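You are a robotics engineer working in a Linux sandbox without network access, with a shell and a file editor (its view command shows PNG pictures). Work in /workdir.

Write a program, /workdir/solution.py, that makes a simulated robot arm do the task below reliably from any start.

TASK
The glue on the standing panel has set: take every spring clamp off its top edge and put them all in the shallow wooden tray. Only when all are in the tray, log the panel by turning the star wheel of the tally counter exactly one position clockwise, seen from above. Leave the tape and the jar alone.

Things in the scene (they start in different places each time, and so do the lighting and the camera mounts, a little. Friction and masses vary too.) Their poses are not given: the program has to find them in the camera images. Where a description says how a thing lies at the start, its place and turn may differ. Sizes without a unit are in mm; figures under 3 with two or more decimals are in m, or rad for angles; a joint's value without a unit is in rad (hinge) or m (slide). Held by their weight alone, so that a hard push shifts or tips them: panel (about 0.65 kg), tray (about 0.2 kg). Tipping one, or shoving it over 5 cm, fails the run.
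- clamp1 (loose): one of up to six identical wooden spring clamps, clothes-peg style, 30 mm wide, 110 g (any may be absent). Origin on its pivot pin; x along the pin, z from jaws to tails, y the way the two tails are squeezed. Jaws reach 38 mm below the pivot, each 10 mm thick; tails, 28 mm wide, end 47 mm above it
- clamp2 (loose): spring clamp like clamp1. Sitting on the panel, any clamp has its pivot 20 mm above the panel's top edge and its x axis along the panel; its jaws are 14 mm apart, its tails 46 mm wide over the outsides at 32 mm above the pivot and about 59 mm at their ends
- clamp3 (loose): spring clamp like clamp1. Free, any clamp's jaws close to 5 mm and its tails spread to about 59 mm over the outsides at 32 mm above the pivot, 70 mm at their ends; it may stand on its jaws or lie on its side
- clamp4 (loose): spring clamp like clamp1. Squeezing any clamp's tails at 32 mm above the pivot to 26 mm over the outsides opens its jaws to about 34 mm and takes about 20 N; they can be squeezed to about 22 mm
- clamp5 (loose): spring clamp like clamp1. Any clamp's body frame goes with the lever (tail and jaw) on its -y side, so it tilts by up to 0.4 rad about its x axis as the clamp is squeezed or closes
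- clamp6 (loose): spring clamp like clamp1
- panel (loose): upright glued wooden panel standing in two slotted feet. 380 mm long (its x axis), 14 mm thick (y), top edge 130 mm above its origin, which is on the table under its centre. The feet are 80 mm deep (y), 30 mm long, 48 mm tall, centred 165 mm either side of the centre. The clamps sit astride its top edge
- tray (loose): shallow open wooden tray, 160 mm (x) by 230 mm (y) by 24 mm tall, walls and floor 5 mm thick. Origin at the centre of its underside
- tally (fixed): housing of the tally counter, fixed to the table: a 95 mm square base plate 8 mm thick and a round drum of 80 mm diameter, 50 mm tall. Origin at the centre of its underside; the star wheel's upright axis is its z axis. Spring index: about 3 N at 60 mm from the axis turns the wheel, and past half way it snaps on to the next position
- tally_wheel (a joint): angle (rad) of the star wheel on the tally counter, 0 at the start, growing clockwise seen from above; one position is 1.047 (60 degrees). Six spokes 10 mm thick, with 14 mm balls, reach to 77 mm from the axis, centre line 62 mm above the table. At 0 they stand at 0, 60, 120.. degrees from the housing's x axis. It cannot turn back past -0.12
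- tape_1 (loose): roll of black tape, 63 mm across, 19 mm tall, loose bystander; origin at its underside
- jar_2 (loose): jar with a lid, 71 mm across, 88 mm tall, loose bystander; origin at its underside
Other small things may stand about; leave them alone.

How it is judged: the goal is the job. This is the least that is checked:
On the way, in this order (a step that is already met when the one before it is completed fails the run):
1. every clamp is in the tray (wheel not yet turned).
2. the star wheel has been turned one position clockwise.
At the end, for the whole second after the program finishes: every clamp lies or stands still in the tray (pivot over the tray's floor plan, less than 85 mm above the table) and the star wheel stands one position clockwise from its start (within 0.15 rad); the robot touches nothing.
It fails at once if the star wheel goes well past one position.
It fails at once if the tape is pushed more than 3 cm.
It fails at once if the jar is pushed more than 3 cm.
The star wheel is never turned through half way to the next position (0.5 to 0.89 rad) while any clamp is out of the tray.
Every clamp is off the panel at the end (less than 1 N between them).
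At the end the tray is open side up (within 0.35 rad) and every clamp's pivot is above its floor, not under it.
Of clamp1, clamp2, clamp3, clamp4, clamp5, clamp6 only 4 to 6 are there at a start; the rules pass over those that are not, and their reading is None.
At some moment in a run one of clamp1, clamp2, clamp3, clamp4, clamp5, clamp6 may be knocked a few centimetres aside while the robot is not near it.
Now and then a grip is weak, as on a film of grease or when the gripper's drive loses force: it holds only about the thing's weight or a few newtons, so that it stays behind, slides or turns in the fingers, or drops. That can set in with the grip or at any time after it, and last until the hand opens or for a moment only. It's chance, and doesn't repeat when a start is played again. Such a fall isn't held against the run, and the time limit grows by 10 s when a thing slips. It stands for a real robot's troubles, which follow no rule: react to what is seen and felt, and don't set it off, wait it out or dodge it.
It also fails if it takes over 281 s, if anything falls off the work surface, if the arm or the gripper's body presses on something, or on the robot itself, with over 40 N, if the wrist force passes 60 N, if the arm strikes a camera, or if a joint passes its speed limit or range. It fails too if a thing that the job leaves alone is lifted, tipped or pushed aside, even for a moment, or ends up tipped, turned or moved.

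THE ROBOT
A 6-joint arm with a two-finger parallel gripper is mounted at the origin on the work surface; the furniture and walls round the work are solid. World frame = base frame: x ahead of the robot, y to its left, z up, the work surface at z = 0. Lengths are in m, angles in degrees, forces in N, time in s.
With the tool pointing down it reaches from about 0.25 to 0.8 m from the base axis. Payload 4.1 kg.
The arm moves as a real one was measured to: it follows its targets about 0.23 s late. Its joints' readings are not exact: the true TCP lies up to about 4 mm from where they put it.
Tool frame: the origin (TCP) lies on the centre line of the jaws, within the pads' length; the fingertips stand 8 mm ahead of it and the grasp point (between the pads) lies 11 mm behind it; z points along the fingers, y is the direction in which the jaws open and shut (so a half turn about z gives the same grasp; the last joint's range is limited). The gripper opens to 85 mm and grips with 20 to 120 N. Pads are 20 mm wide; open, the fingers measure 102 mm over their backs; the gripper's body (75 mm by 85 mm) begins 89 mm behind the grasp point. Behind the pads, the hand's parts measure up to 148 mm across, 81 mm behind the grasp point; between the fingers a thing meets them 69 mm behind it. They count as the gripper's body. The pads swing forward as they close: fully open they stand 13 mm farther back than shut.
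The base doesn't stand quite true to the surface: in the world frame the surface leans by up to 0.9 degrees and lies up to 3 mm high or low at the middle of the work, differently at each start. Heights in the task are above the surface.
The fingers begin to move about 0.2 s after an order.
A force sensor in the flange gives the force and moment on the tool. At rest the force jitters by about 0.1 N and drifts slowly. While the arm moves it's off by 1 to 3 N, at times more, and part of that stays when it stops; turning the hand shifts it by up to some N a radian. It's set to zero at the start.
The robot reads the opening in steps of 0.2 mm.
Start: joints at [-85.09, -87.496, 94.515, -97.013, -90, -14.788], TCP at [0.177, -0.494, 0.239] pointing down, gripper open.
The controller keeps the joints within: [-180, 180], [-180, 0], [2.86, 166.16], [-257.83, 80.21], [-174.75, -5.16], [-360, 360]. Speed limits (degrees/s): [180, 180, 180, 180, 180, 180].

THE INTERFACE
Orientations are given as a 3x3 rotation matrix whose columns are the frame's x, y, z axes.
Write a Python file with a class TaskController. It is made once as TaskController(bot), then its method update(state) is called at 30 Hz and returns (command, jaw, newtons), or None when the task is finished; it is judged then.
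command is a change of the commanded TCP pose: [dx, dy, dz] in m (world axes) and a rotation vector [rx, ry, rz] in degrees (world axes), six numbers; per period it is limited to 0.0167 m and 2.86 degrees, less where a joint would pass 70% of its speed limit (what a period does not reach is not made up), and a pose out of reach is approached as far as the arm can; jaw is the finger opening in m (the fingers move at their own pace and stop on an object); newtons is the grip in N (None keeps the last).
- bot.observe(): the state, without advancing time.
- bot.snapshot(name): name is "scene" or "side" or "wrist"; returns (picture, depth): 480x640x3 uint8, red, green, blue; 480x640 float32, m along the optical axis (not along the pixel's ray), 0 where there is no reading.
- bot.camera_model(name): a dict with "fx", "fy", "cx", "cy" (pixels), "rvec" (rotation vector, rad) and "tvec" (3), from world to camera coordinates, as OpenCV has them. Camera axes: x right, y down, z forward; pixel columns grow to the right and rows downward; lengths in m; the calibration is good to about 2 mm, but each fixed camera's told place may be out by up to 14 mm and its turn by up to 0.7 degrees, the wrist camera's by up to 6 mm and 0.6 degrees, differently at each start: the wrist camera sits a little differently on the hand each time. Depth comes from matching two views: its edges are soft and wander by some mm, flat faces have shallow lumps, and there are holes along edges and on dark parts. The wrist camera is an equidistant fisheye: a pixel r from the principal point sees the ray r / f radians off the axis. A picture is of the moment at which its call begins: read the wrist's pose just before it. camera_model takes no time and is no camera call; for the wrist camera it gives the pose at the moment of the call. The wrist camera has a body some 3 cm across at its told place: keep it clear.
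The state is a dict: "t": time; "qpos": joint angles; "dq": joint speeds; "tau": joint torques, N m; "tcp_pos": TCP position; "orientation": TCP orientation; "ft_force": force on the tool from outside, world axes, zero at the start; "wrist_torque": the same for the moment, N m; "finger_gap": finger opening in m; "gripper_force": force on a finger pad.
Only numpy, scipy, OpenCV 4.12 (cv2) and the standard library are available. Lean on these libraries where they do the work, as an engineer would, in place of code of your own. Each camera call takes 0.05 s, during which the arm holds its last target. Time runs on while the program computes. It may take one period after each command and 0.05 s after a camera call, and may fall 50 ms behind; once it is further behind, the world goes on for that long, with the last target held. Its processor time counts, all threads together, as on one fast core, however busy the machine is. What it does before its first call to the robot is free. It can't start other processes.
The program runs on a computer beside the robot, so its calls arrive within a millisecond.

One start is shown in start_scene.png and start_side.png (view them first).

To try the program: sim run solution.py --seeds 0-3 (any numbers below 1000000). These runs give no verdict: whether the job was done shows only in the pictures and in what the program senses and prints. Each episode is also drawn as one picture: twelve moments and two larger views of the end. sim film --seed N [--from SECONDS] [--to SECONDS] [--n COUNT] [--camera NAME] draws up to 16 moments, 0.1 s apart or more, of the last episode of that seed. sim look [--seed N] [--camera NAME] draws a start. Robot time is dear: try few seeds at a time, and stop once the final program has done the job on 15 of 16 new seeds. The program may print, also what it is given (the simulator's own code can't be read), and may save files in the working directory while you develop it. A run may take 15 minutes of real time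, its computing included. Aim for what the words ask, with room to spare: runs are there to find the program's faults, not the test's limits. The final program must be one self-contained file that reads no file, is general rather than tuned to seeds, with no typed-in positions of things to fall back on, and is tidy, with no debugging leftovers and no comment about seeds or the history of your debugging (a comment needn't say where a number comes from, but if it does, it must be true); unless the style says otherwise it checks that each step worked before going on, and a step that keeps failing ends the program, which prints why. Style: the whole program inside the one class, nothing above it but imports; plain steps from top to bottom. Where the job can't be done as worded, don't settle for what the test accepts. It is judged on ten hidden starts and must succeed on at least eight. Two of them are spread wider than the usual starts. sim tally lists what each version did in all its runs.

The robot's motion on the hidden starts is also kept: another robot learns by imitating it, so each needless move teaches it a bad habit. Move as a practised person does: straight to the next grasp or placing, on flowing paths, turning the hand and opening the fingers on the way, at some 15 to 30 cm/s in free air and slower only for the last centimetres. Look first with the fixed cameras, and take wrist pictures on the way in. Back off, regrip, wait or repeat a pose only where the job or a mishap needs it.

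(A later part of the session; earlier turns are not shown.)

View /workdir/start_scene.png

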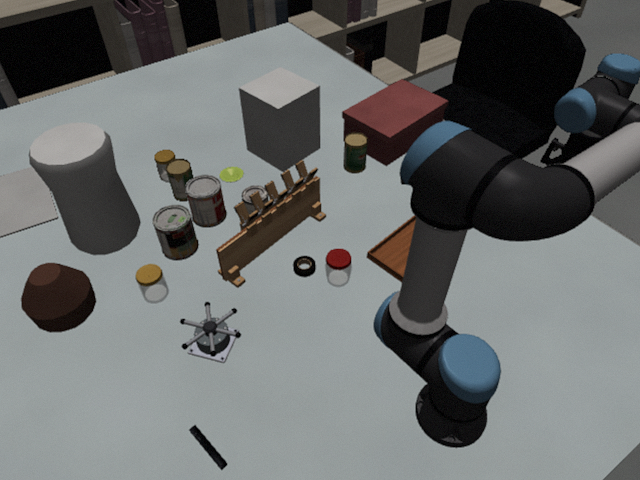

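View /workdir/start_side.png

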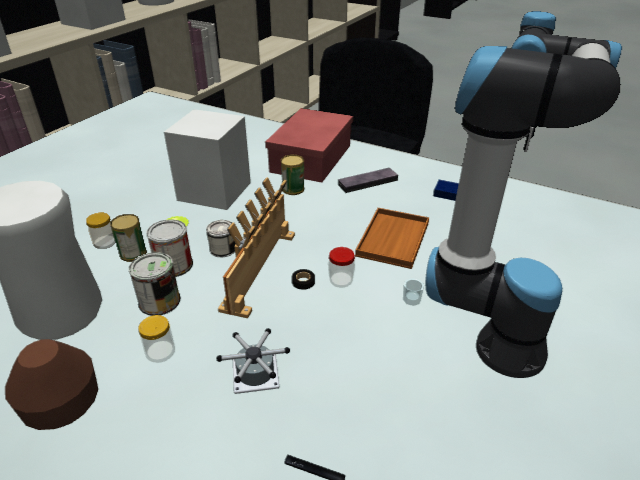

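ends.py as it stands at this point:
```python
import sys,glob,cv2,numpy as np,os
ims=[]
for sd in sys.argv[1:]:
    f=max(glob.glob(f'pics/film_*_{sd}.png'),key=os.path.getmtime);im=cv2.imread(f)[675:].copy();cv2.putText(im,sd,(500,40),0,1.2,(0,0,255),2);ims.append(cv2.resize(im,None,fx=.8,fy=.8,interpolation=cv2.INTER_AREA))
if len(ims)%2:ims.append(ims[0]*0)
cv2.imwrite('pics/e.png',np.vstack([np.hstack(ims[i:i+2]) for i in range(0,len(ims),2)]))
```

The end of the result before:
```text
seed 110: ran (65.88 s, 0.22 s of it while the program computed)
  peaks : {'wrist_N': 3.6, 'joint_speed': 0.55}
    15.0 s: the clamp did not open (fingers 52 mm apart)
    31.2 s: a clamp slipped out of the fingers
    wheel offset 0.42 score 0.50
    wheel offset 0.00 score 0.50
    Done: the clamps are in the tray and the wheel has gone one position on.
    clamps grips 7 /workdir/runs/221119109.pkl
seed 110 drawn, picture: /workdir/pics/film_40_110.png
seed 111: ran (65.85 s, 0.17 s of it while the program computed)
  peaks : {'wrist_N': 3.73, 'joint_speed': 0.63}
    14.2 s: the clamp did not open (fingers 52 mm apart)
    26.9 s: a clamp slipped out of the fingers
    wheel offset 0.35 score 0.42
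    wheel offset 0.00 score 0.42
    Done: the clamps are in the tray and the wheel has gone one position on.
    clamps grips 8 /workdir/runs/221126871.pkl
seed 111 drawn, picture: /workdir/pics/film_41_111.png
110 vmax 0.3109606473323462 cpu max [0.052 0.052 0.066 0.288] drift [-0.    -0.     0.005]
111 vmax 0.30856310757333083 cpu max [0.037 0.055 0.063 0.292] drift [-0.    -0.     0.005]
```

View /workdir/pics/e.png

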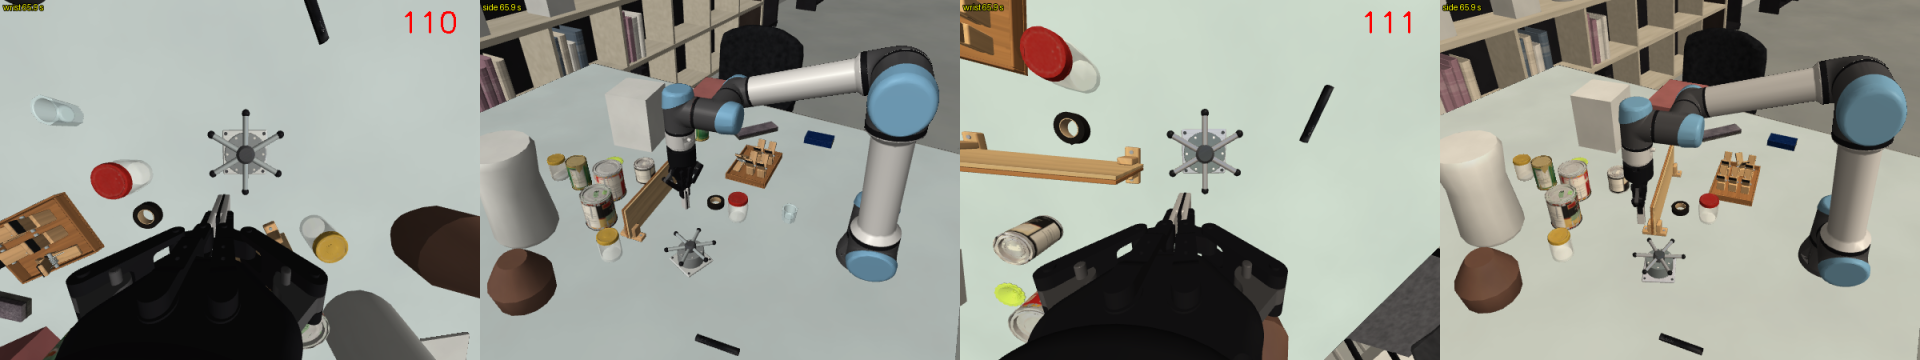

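```bash
cd /workdir; for r in 2000-2003 2004-2007 2008-2011 2012-2015; do sim run solution.py --seeds $r > runs/f_$r.txt 2>&1 & done; wait; cat runs/f_*.txt | grep -v 'printed:\|drawn\|runs$' | sed 's/(forces smoothed.*limit)//'; python3 ends.py 2000 2001 2002 2003 2004 2005 2006 2007; cp pics/e.png pics/e1.png; python3 ends.py 2008 2009 2010 2011 2012 2013 2014 2015
```

View /workdir/pics/e1.png

View /workdir/pics/e.png

```text
seed 2000: ran (61.38 s, 0.25 s of it while the program computed)
  peaks : {'wrist_N': 3.54, 'joint_speed': 0.25}
    Done: the clamps are in the tray and the wheel has gone one position on.
seed 2001: ran (48.78 s, 0.17 s of it while the program computed)
  peaks : {'wrist_N': 3.49, 'joint_speed': 0.53}
    Done: the clamps are in the tray and the wheel has gone one position on.
seed 2002: ran (42.03 s, 0.13 s of it while the program computed)
  peaks : {'wrist_N': 3.68, 'joint_speed': 0.44}
    Done: the clamps are in the tray and the wheel has gone one position on.
seed 2003: ran (47.57 s, 0.17 s of it while the program computed)
  peaks : {'wrist_N': 3.51, 'joint_speed': 0.62}
    Done: the clamps are in the tray and the wheel has gone one position on.
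4 run
seed 2004: refused: the simulator gave no answer (it ran too long, or crashed on this scene)
seed 2005: ran (44.14 s, 0.21 s of it while the program computed)
  peaks : {'wrist_N': 3.44, 'joint_speed': 0.64}
    Done: the clamps are in the tray and the wheel has gone one position on.
seed 2006: ran (43.97 s, 0.17 s of it while the program computed)
  peaks : {'wrist_N': 3.62, 'joint_speed': 0.51}
    Done: the clamps are in the tray and the wheel has gone one position on.
seed 2007: ran (43.05 s, 0.15 s of it while the program computed)
  peaks : {'wrist_N': 3.39, 'joint_speed': 0.32}
    Done: the clamps are in the tray and the wheel has gone one position on.
4 run
seed 2008: ran (48.36 s, 0.12 s of it while the program computed)
  peaks : {'wrist_N': 3.6, 'joint_speed': 0.53}
    Done: the clamps are in the tray and the wheel has gone one position on.
seed 2009: ran (49.13 s, 0.17 s of it while the program computed)
  peaks : {'wrist_N': 3.3, 'joint_speed': 0.45}
    Done: the clamps are in the tray and the wheel has gone one position on.
seed 2010: refused: the simulator gave no answer (it ran too long, or crashed on this scene)
seed 2011: ran (56.98 s, 0.47 s of it while the program computed)
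  peaks : {'wrist_N': 3.27, 'joint_speed': 0.3}
    Done: the clamps are in the tray and the wheel has gone one position on.
4 run
seed 2012: refused: the simulator gave no answer (it ran too long, or crashed on this scene)
seed 2013: refused: the simulator gave no answer (it ran too long, or crashed on this scene)
seed 2014: ran (50.97 s, 0.17 s of it while the program computed)
  peaks : {'wrist_N': 3.51, 'joint_speed': 0.3}
    Done: the clamps are in the tray and the wheel has gone one position on.
seed 2015: ran (57.06 s, 0.16 s of it while the program computed)
  peaks : {'wrist_N': 3.91, 'joint_speed': 0.61}
    Done: the clamps are in the tray and the wheel has gone one position on.
4 run
Traceback (most recent call last):
  File "/workdir/ends.py", line 4, in <module>
    f=max(glob.glob(f'pics/film_*_{sd}.png'),key=os.path.getmtime);im=cv2.imread(f)[675:].copy();cv2.putText(im,sd,(500,40),0,1.2,(0,0,255),2);ims.append(cv2.resize(im,None,fx=.8,fy=.8,interpolation=cv2.INTER_AREA))
ValueError: max() iterable argument is empty
Traceback (most recent call last):
  File "/workdir/ends.py", line 4, in <module>
    f=max(glob.glob(f'pics/film_*_{sd}.png'),key=os.path.getmtime);im=cv2.imread(f)[675:].copy();cv2.putText(im,sd,(500,40),0,1.2,(0,0,255),2);ims.append(cv2.resize(im,None,fx=.8,fy=.8,interpolation=cv2.INTER_AREA))
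ValueError: max() iterable argument is empty
```

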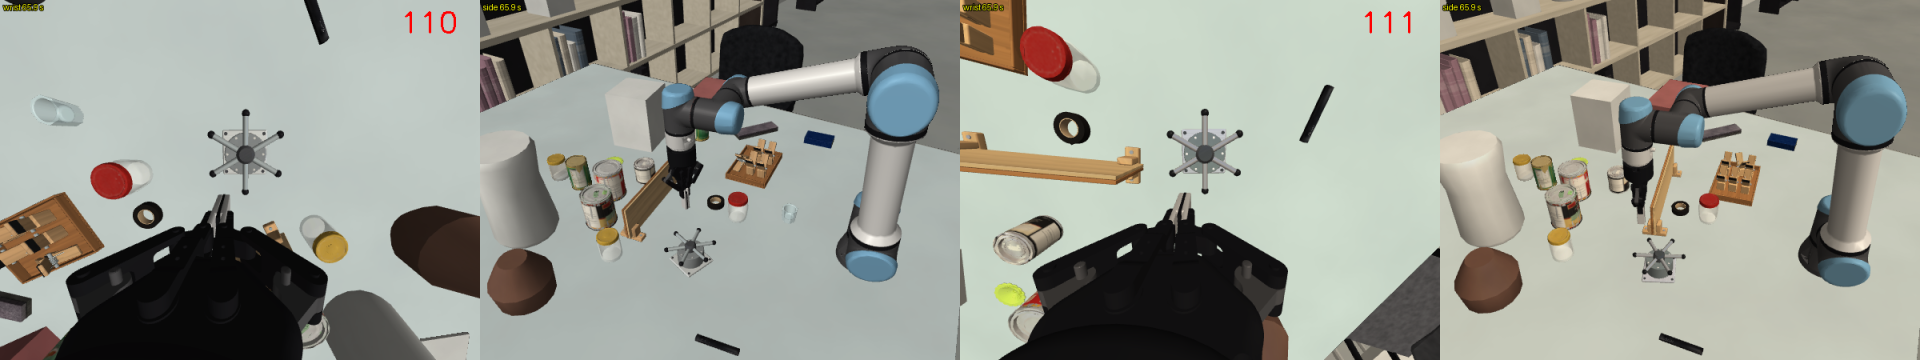

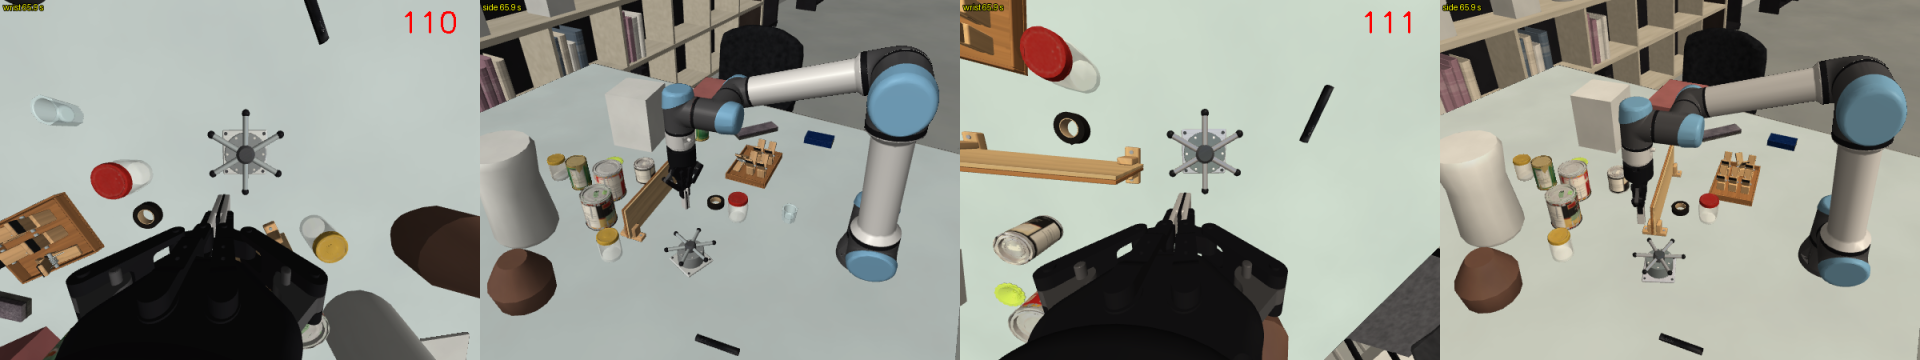

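```bash
cd /workdir; (for r in 2004 2010 2012-2013; do sim run solution.py --seeds $r; done) 2>&1 | grep -v 'printed:\|drawn\|run$' | sed 's/(forces smoothed.*limit)//'; python3 ends.py 2000 2001 2002 2003 2004 2005 2006 2007; cp pics/e.png pics/e1.png; python3 ends.py 2008 2009 2010 2011 2012 2013 2014 2015; sim tally solution.py
```

View /workdir/pics/e1.png

View /workdir/pics/e.png

```text
seed 2004: ran (59.0 s, 0.2 s of it while the program computed)
  peaks : {'wrist_N': 3.53, 'joint_speed': 0.65}
    Done: the clamps are in the tray and the wheel has gone one position on.
seed 2010: ran (57.09 s, 0.12 s of it while the program computed)
  peaks : {'wrist_N': 3.68, 'joint_speed': 0.33}
    Done: the clamps are in the tray and the wheel has gone one position on.
seed 2012: ran (43.47 s, 0.17 s of it while the program computed)
  peaks : {'wrist_N': 3.8, 'joint_speed': 0.31}
    Done: the clamps are in the tray and the wheel has gone one position on.
seed 2013: ran (52.16 s, 0.19 s of it while the program computed)
  peaks : {'wrist_N': 3.28, 'joint_speed': 0.6}
    Done: the clamps are in the tray and the wheel has gone one position on.
versions 1-5: 19 runs
version 6, dev_2.py: 4 runs, on seeds 2,7,9,11; peak wrist force 4 N, highest fall 9 mm, largest shift of a thing to be left alone 0 mm
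version 7, dev_3.py: 1 runs, on seeds 3; peak wrist force 10 N, highest fall 161 mm, largest shift of a thing to be left alone 4 mm
version 8, dev_4.py: 1 runs, on seeds 4; peak wrist force 4 N, highest fall 175 mm, largest shift of a thing to be left alone 2 mm
version 9, dev_10.py: 1 runs, on seeds 10; peak wrist force 4 N, highest fall 151 mm, largest shift of a thing to be left alone 0 mm
version 10, dev_6.py: 1 runs, on seeds 6; peak wrist force 25 N, highest fall 154 mm, largest shift of a thing to be left alone 0 mm
version 11, dev_7.py: 1 runs, on seeds 7; peak wrist force 3 N, highest fall 60 mm, largest shift of a thing to be left alone 0 mm
version 12, dev_13.py: 1 runs, on seeds 13; peak wrist force 4 N, highest fall 88 mm, largest shift of a thing to be left alone 23 mm
version 13, dev_12.py: 1 runs, on seeds 12; peak wrist force 11 N, highest fall 98 mm, largest shift of a thing to be left alone 1 mm
version 14, dev_14.py: 1 runs, on seeds 14; peak wrist force 13 N, highest fall 111 mm, largest shift of a thing to be left alone 0 mm
version 15, dev_105.py: 8 runs, on seeds 100-107; peak wrist force 4 N, highest fall 9 mm, largest shift of a thing to be left alone 0 mm
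version 16, dev_111.py: 2 runs, on seeds 110-111; peak wrist force 4 N, highest fall 9 mm, largest shift of a thing to be left alone 0 mm
version 17, solution.py as it stands: 16 runs, on seeds 2000-2015; peak wrist force 4 N, highest fall 9 mm, largest shift of a thing to be left alone 0 mm
```

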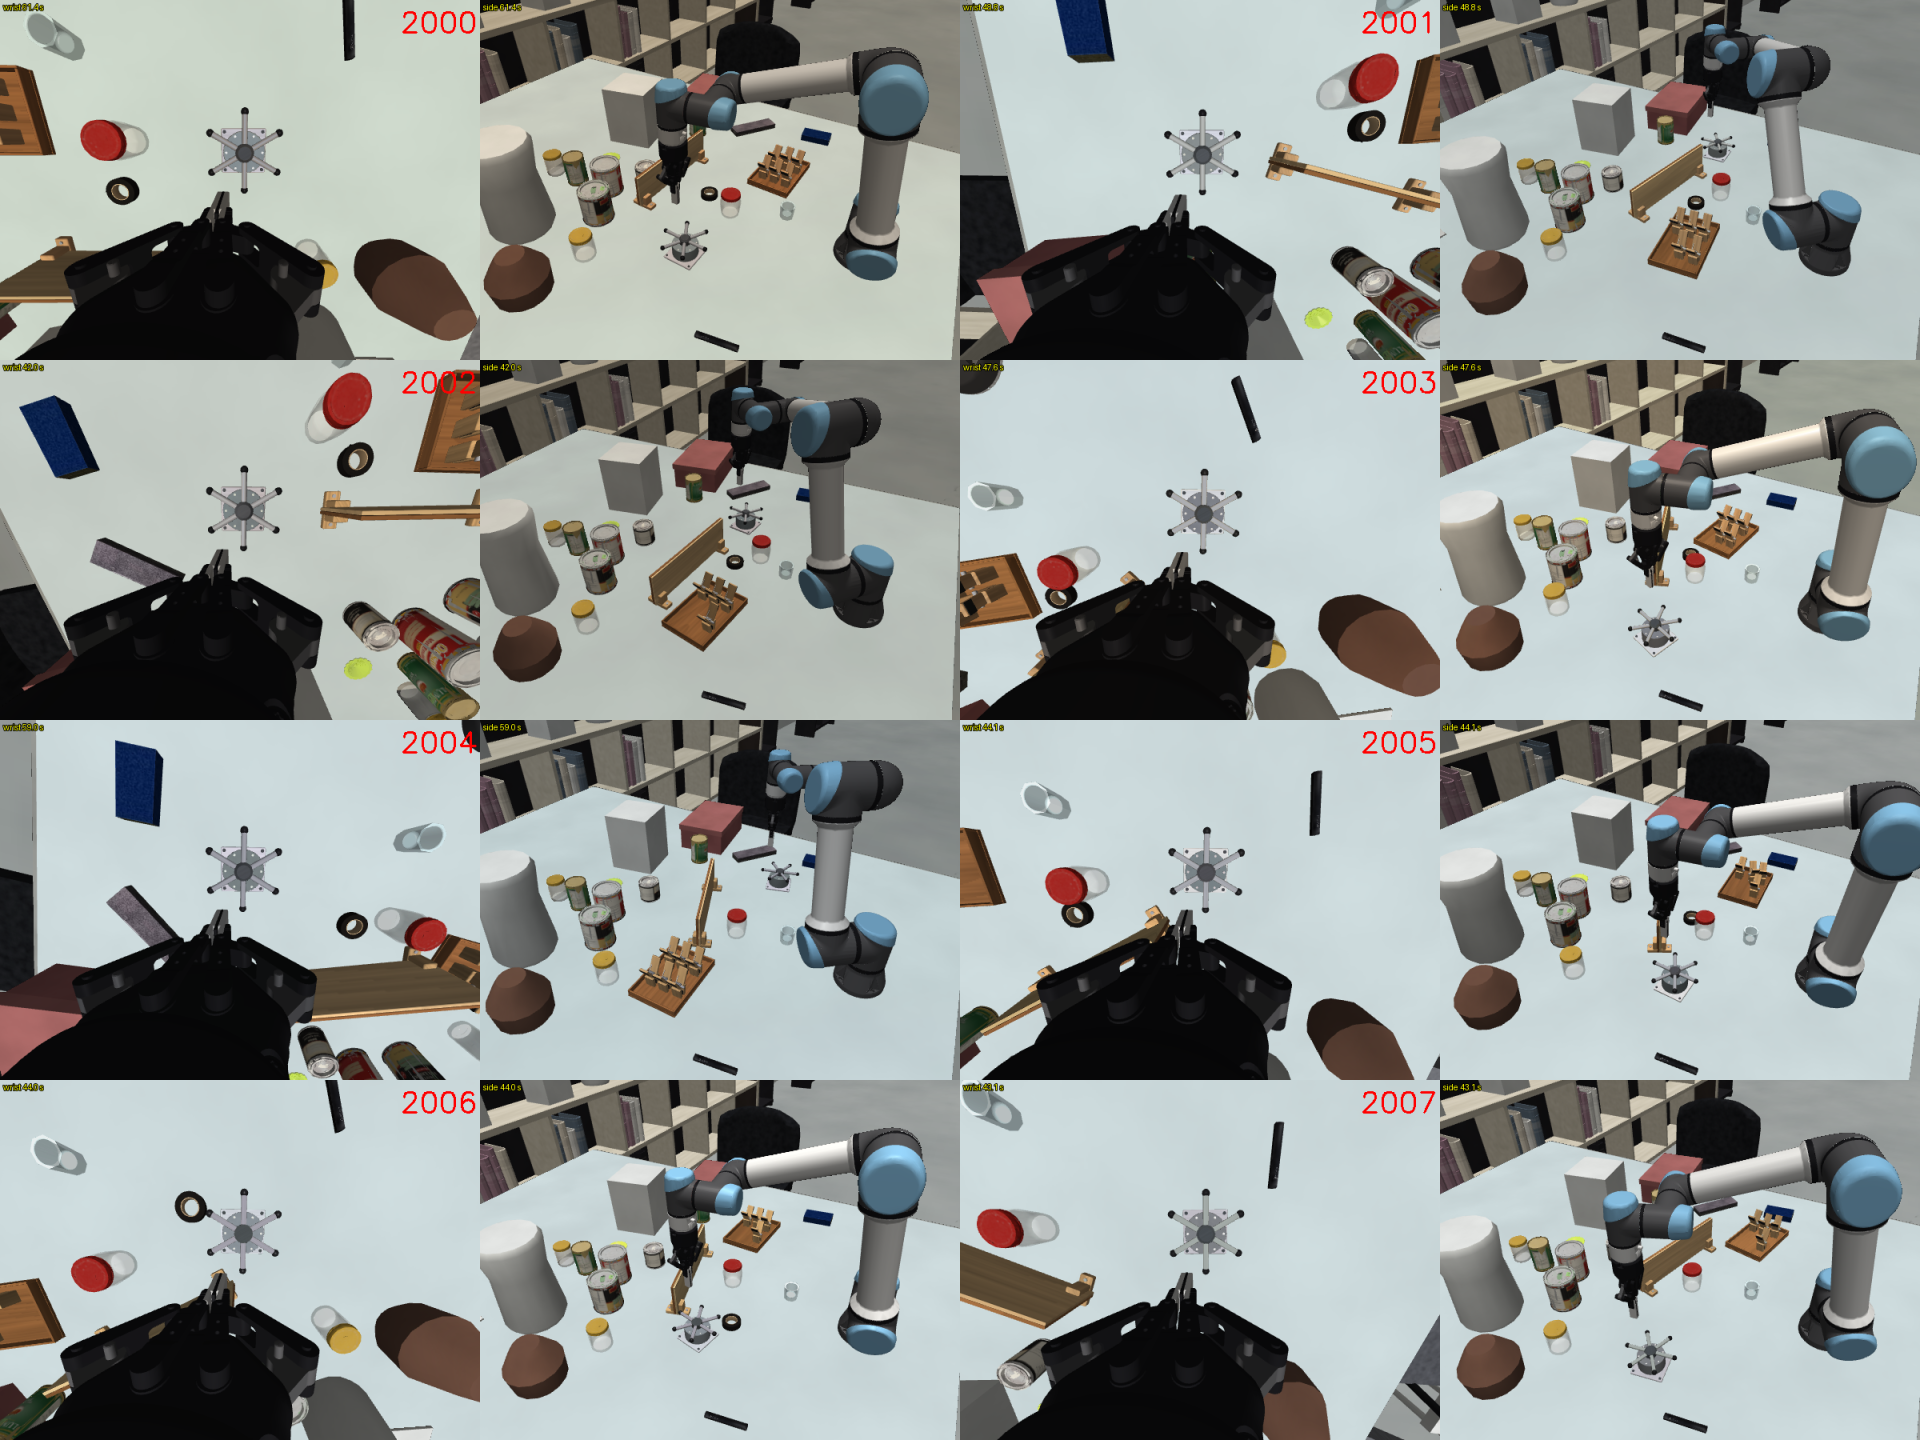

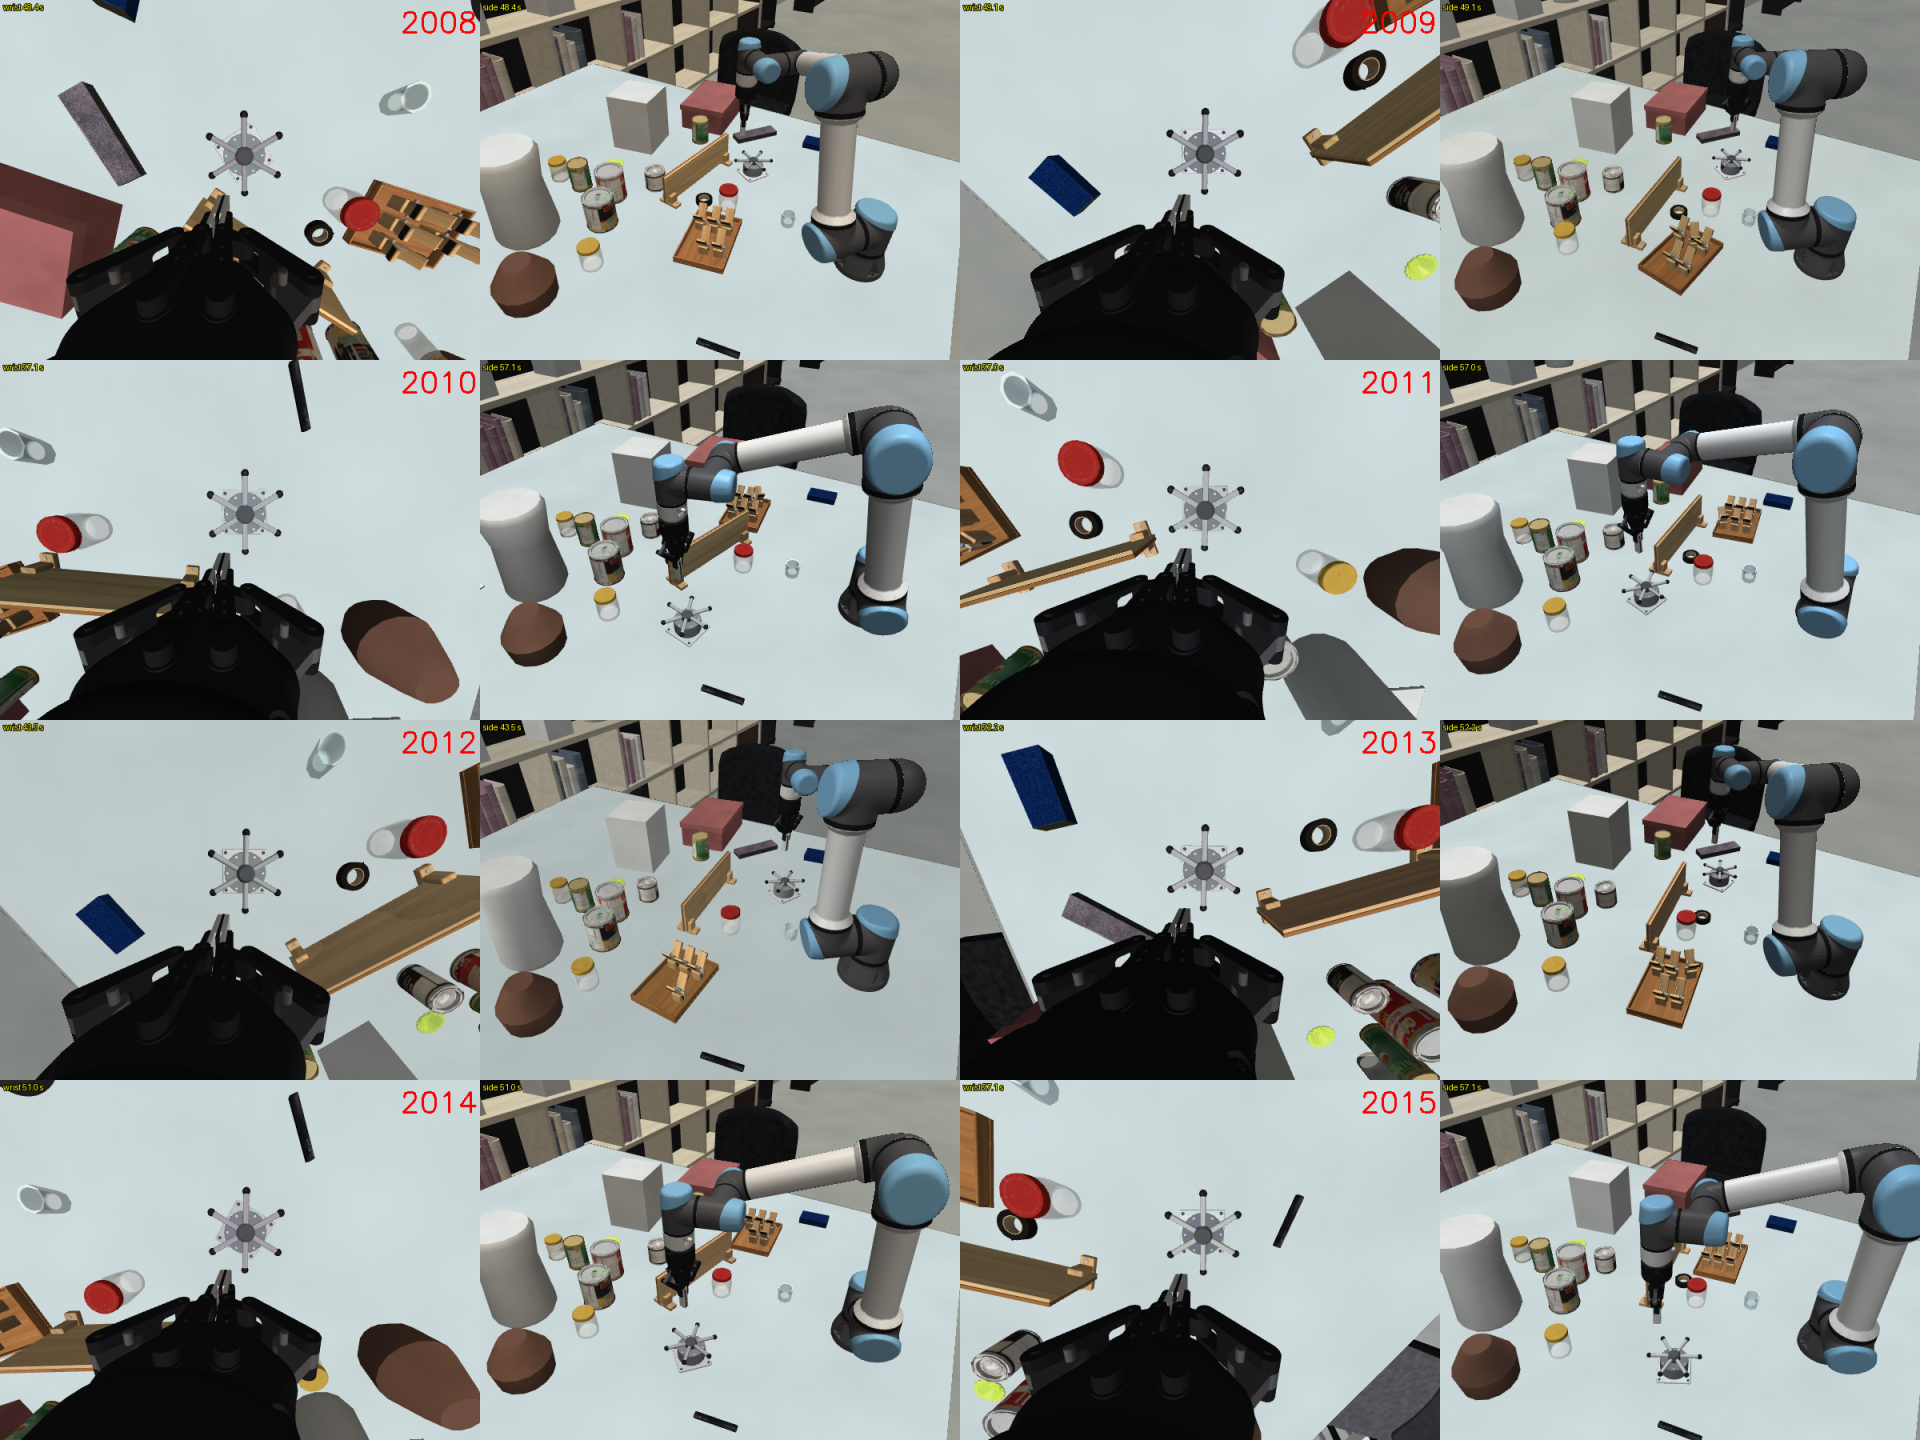

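```bash
cd /workdir; sim film --seed 13 --from 23.4 --to 31.5 --n 16 --camera wrist; grep -n "seed\|debug\|open(" solution.py; wc -l solution.py
```

```text
picture: /workdir/pics/part_1_13.png
952 solution.py
```

View /workdir/pics/part_1_13.png

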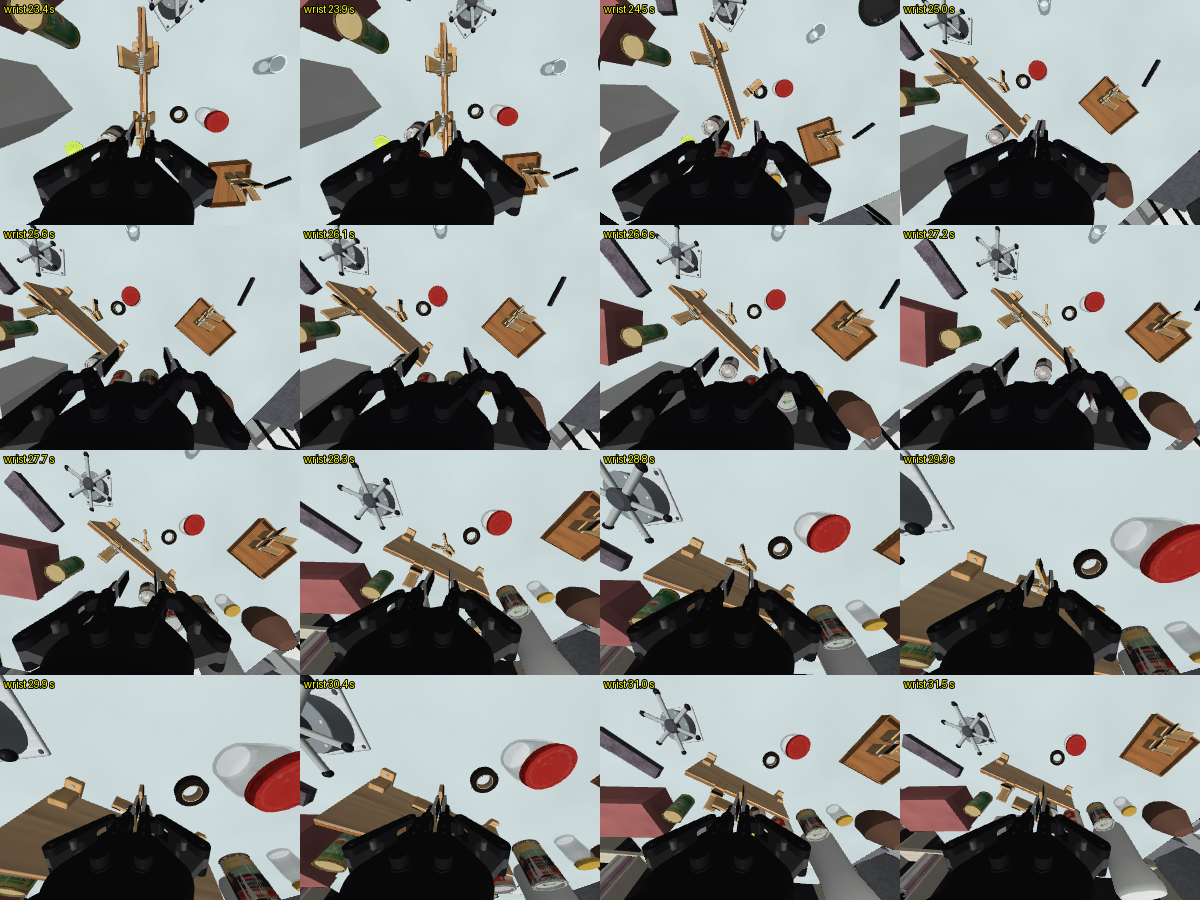

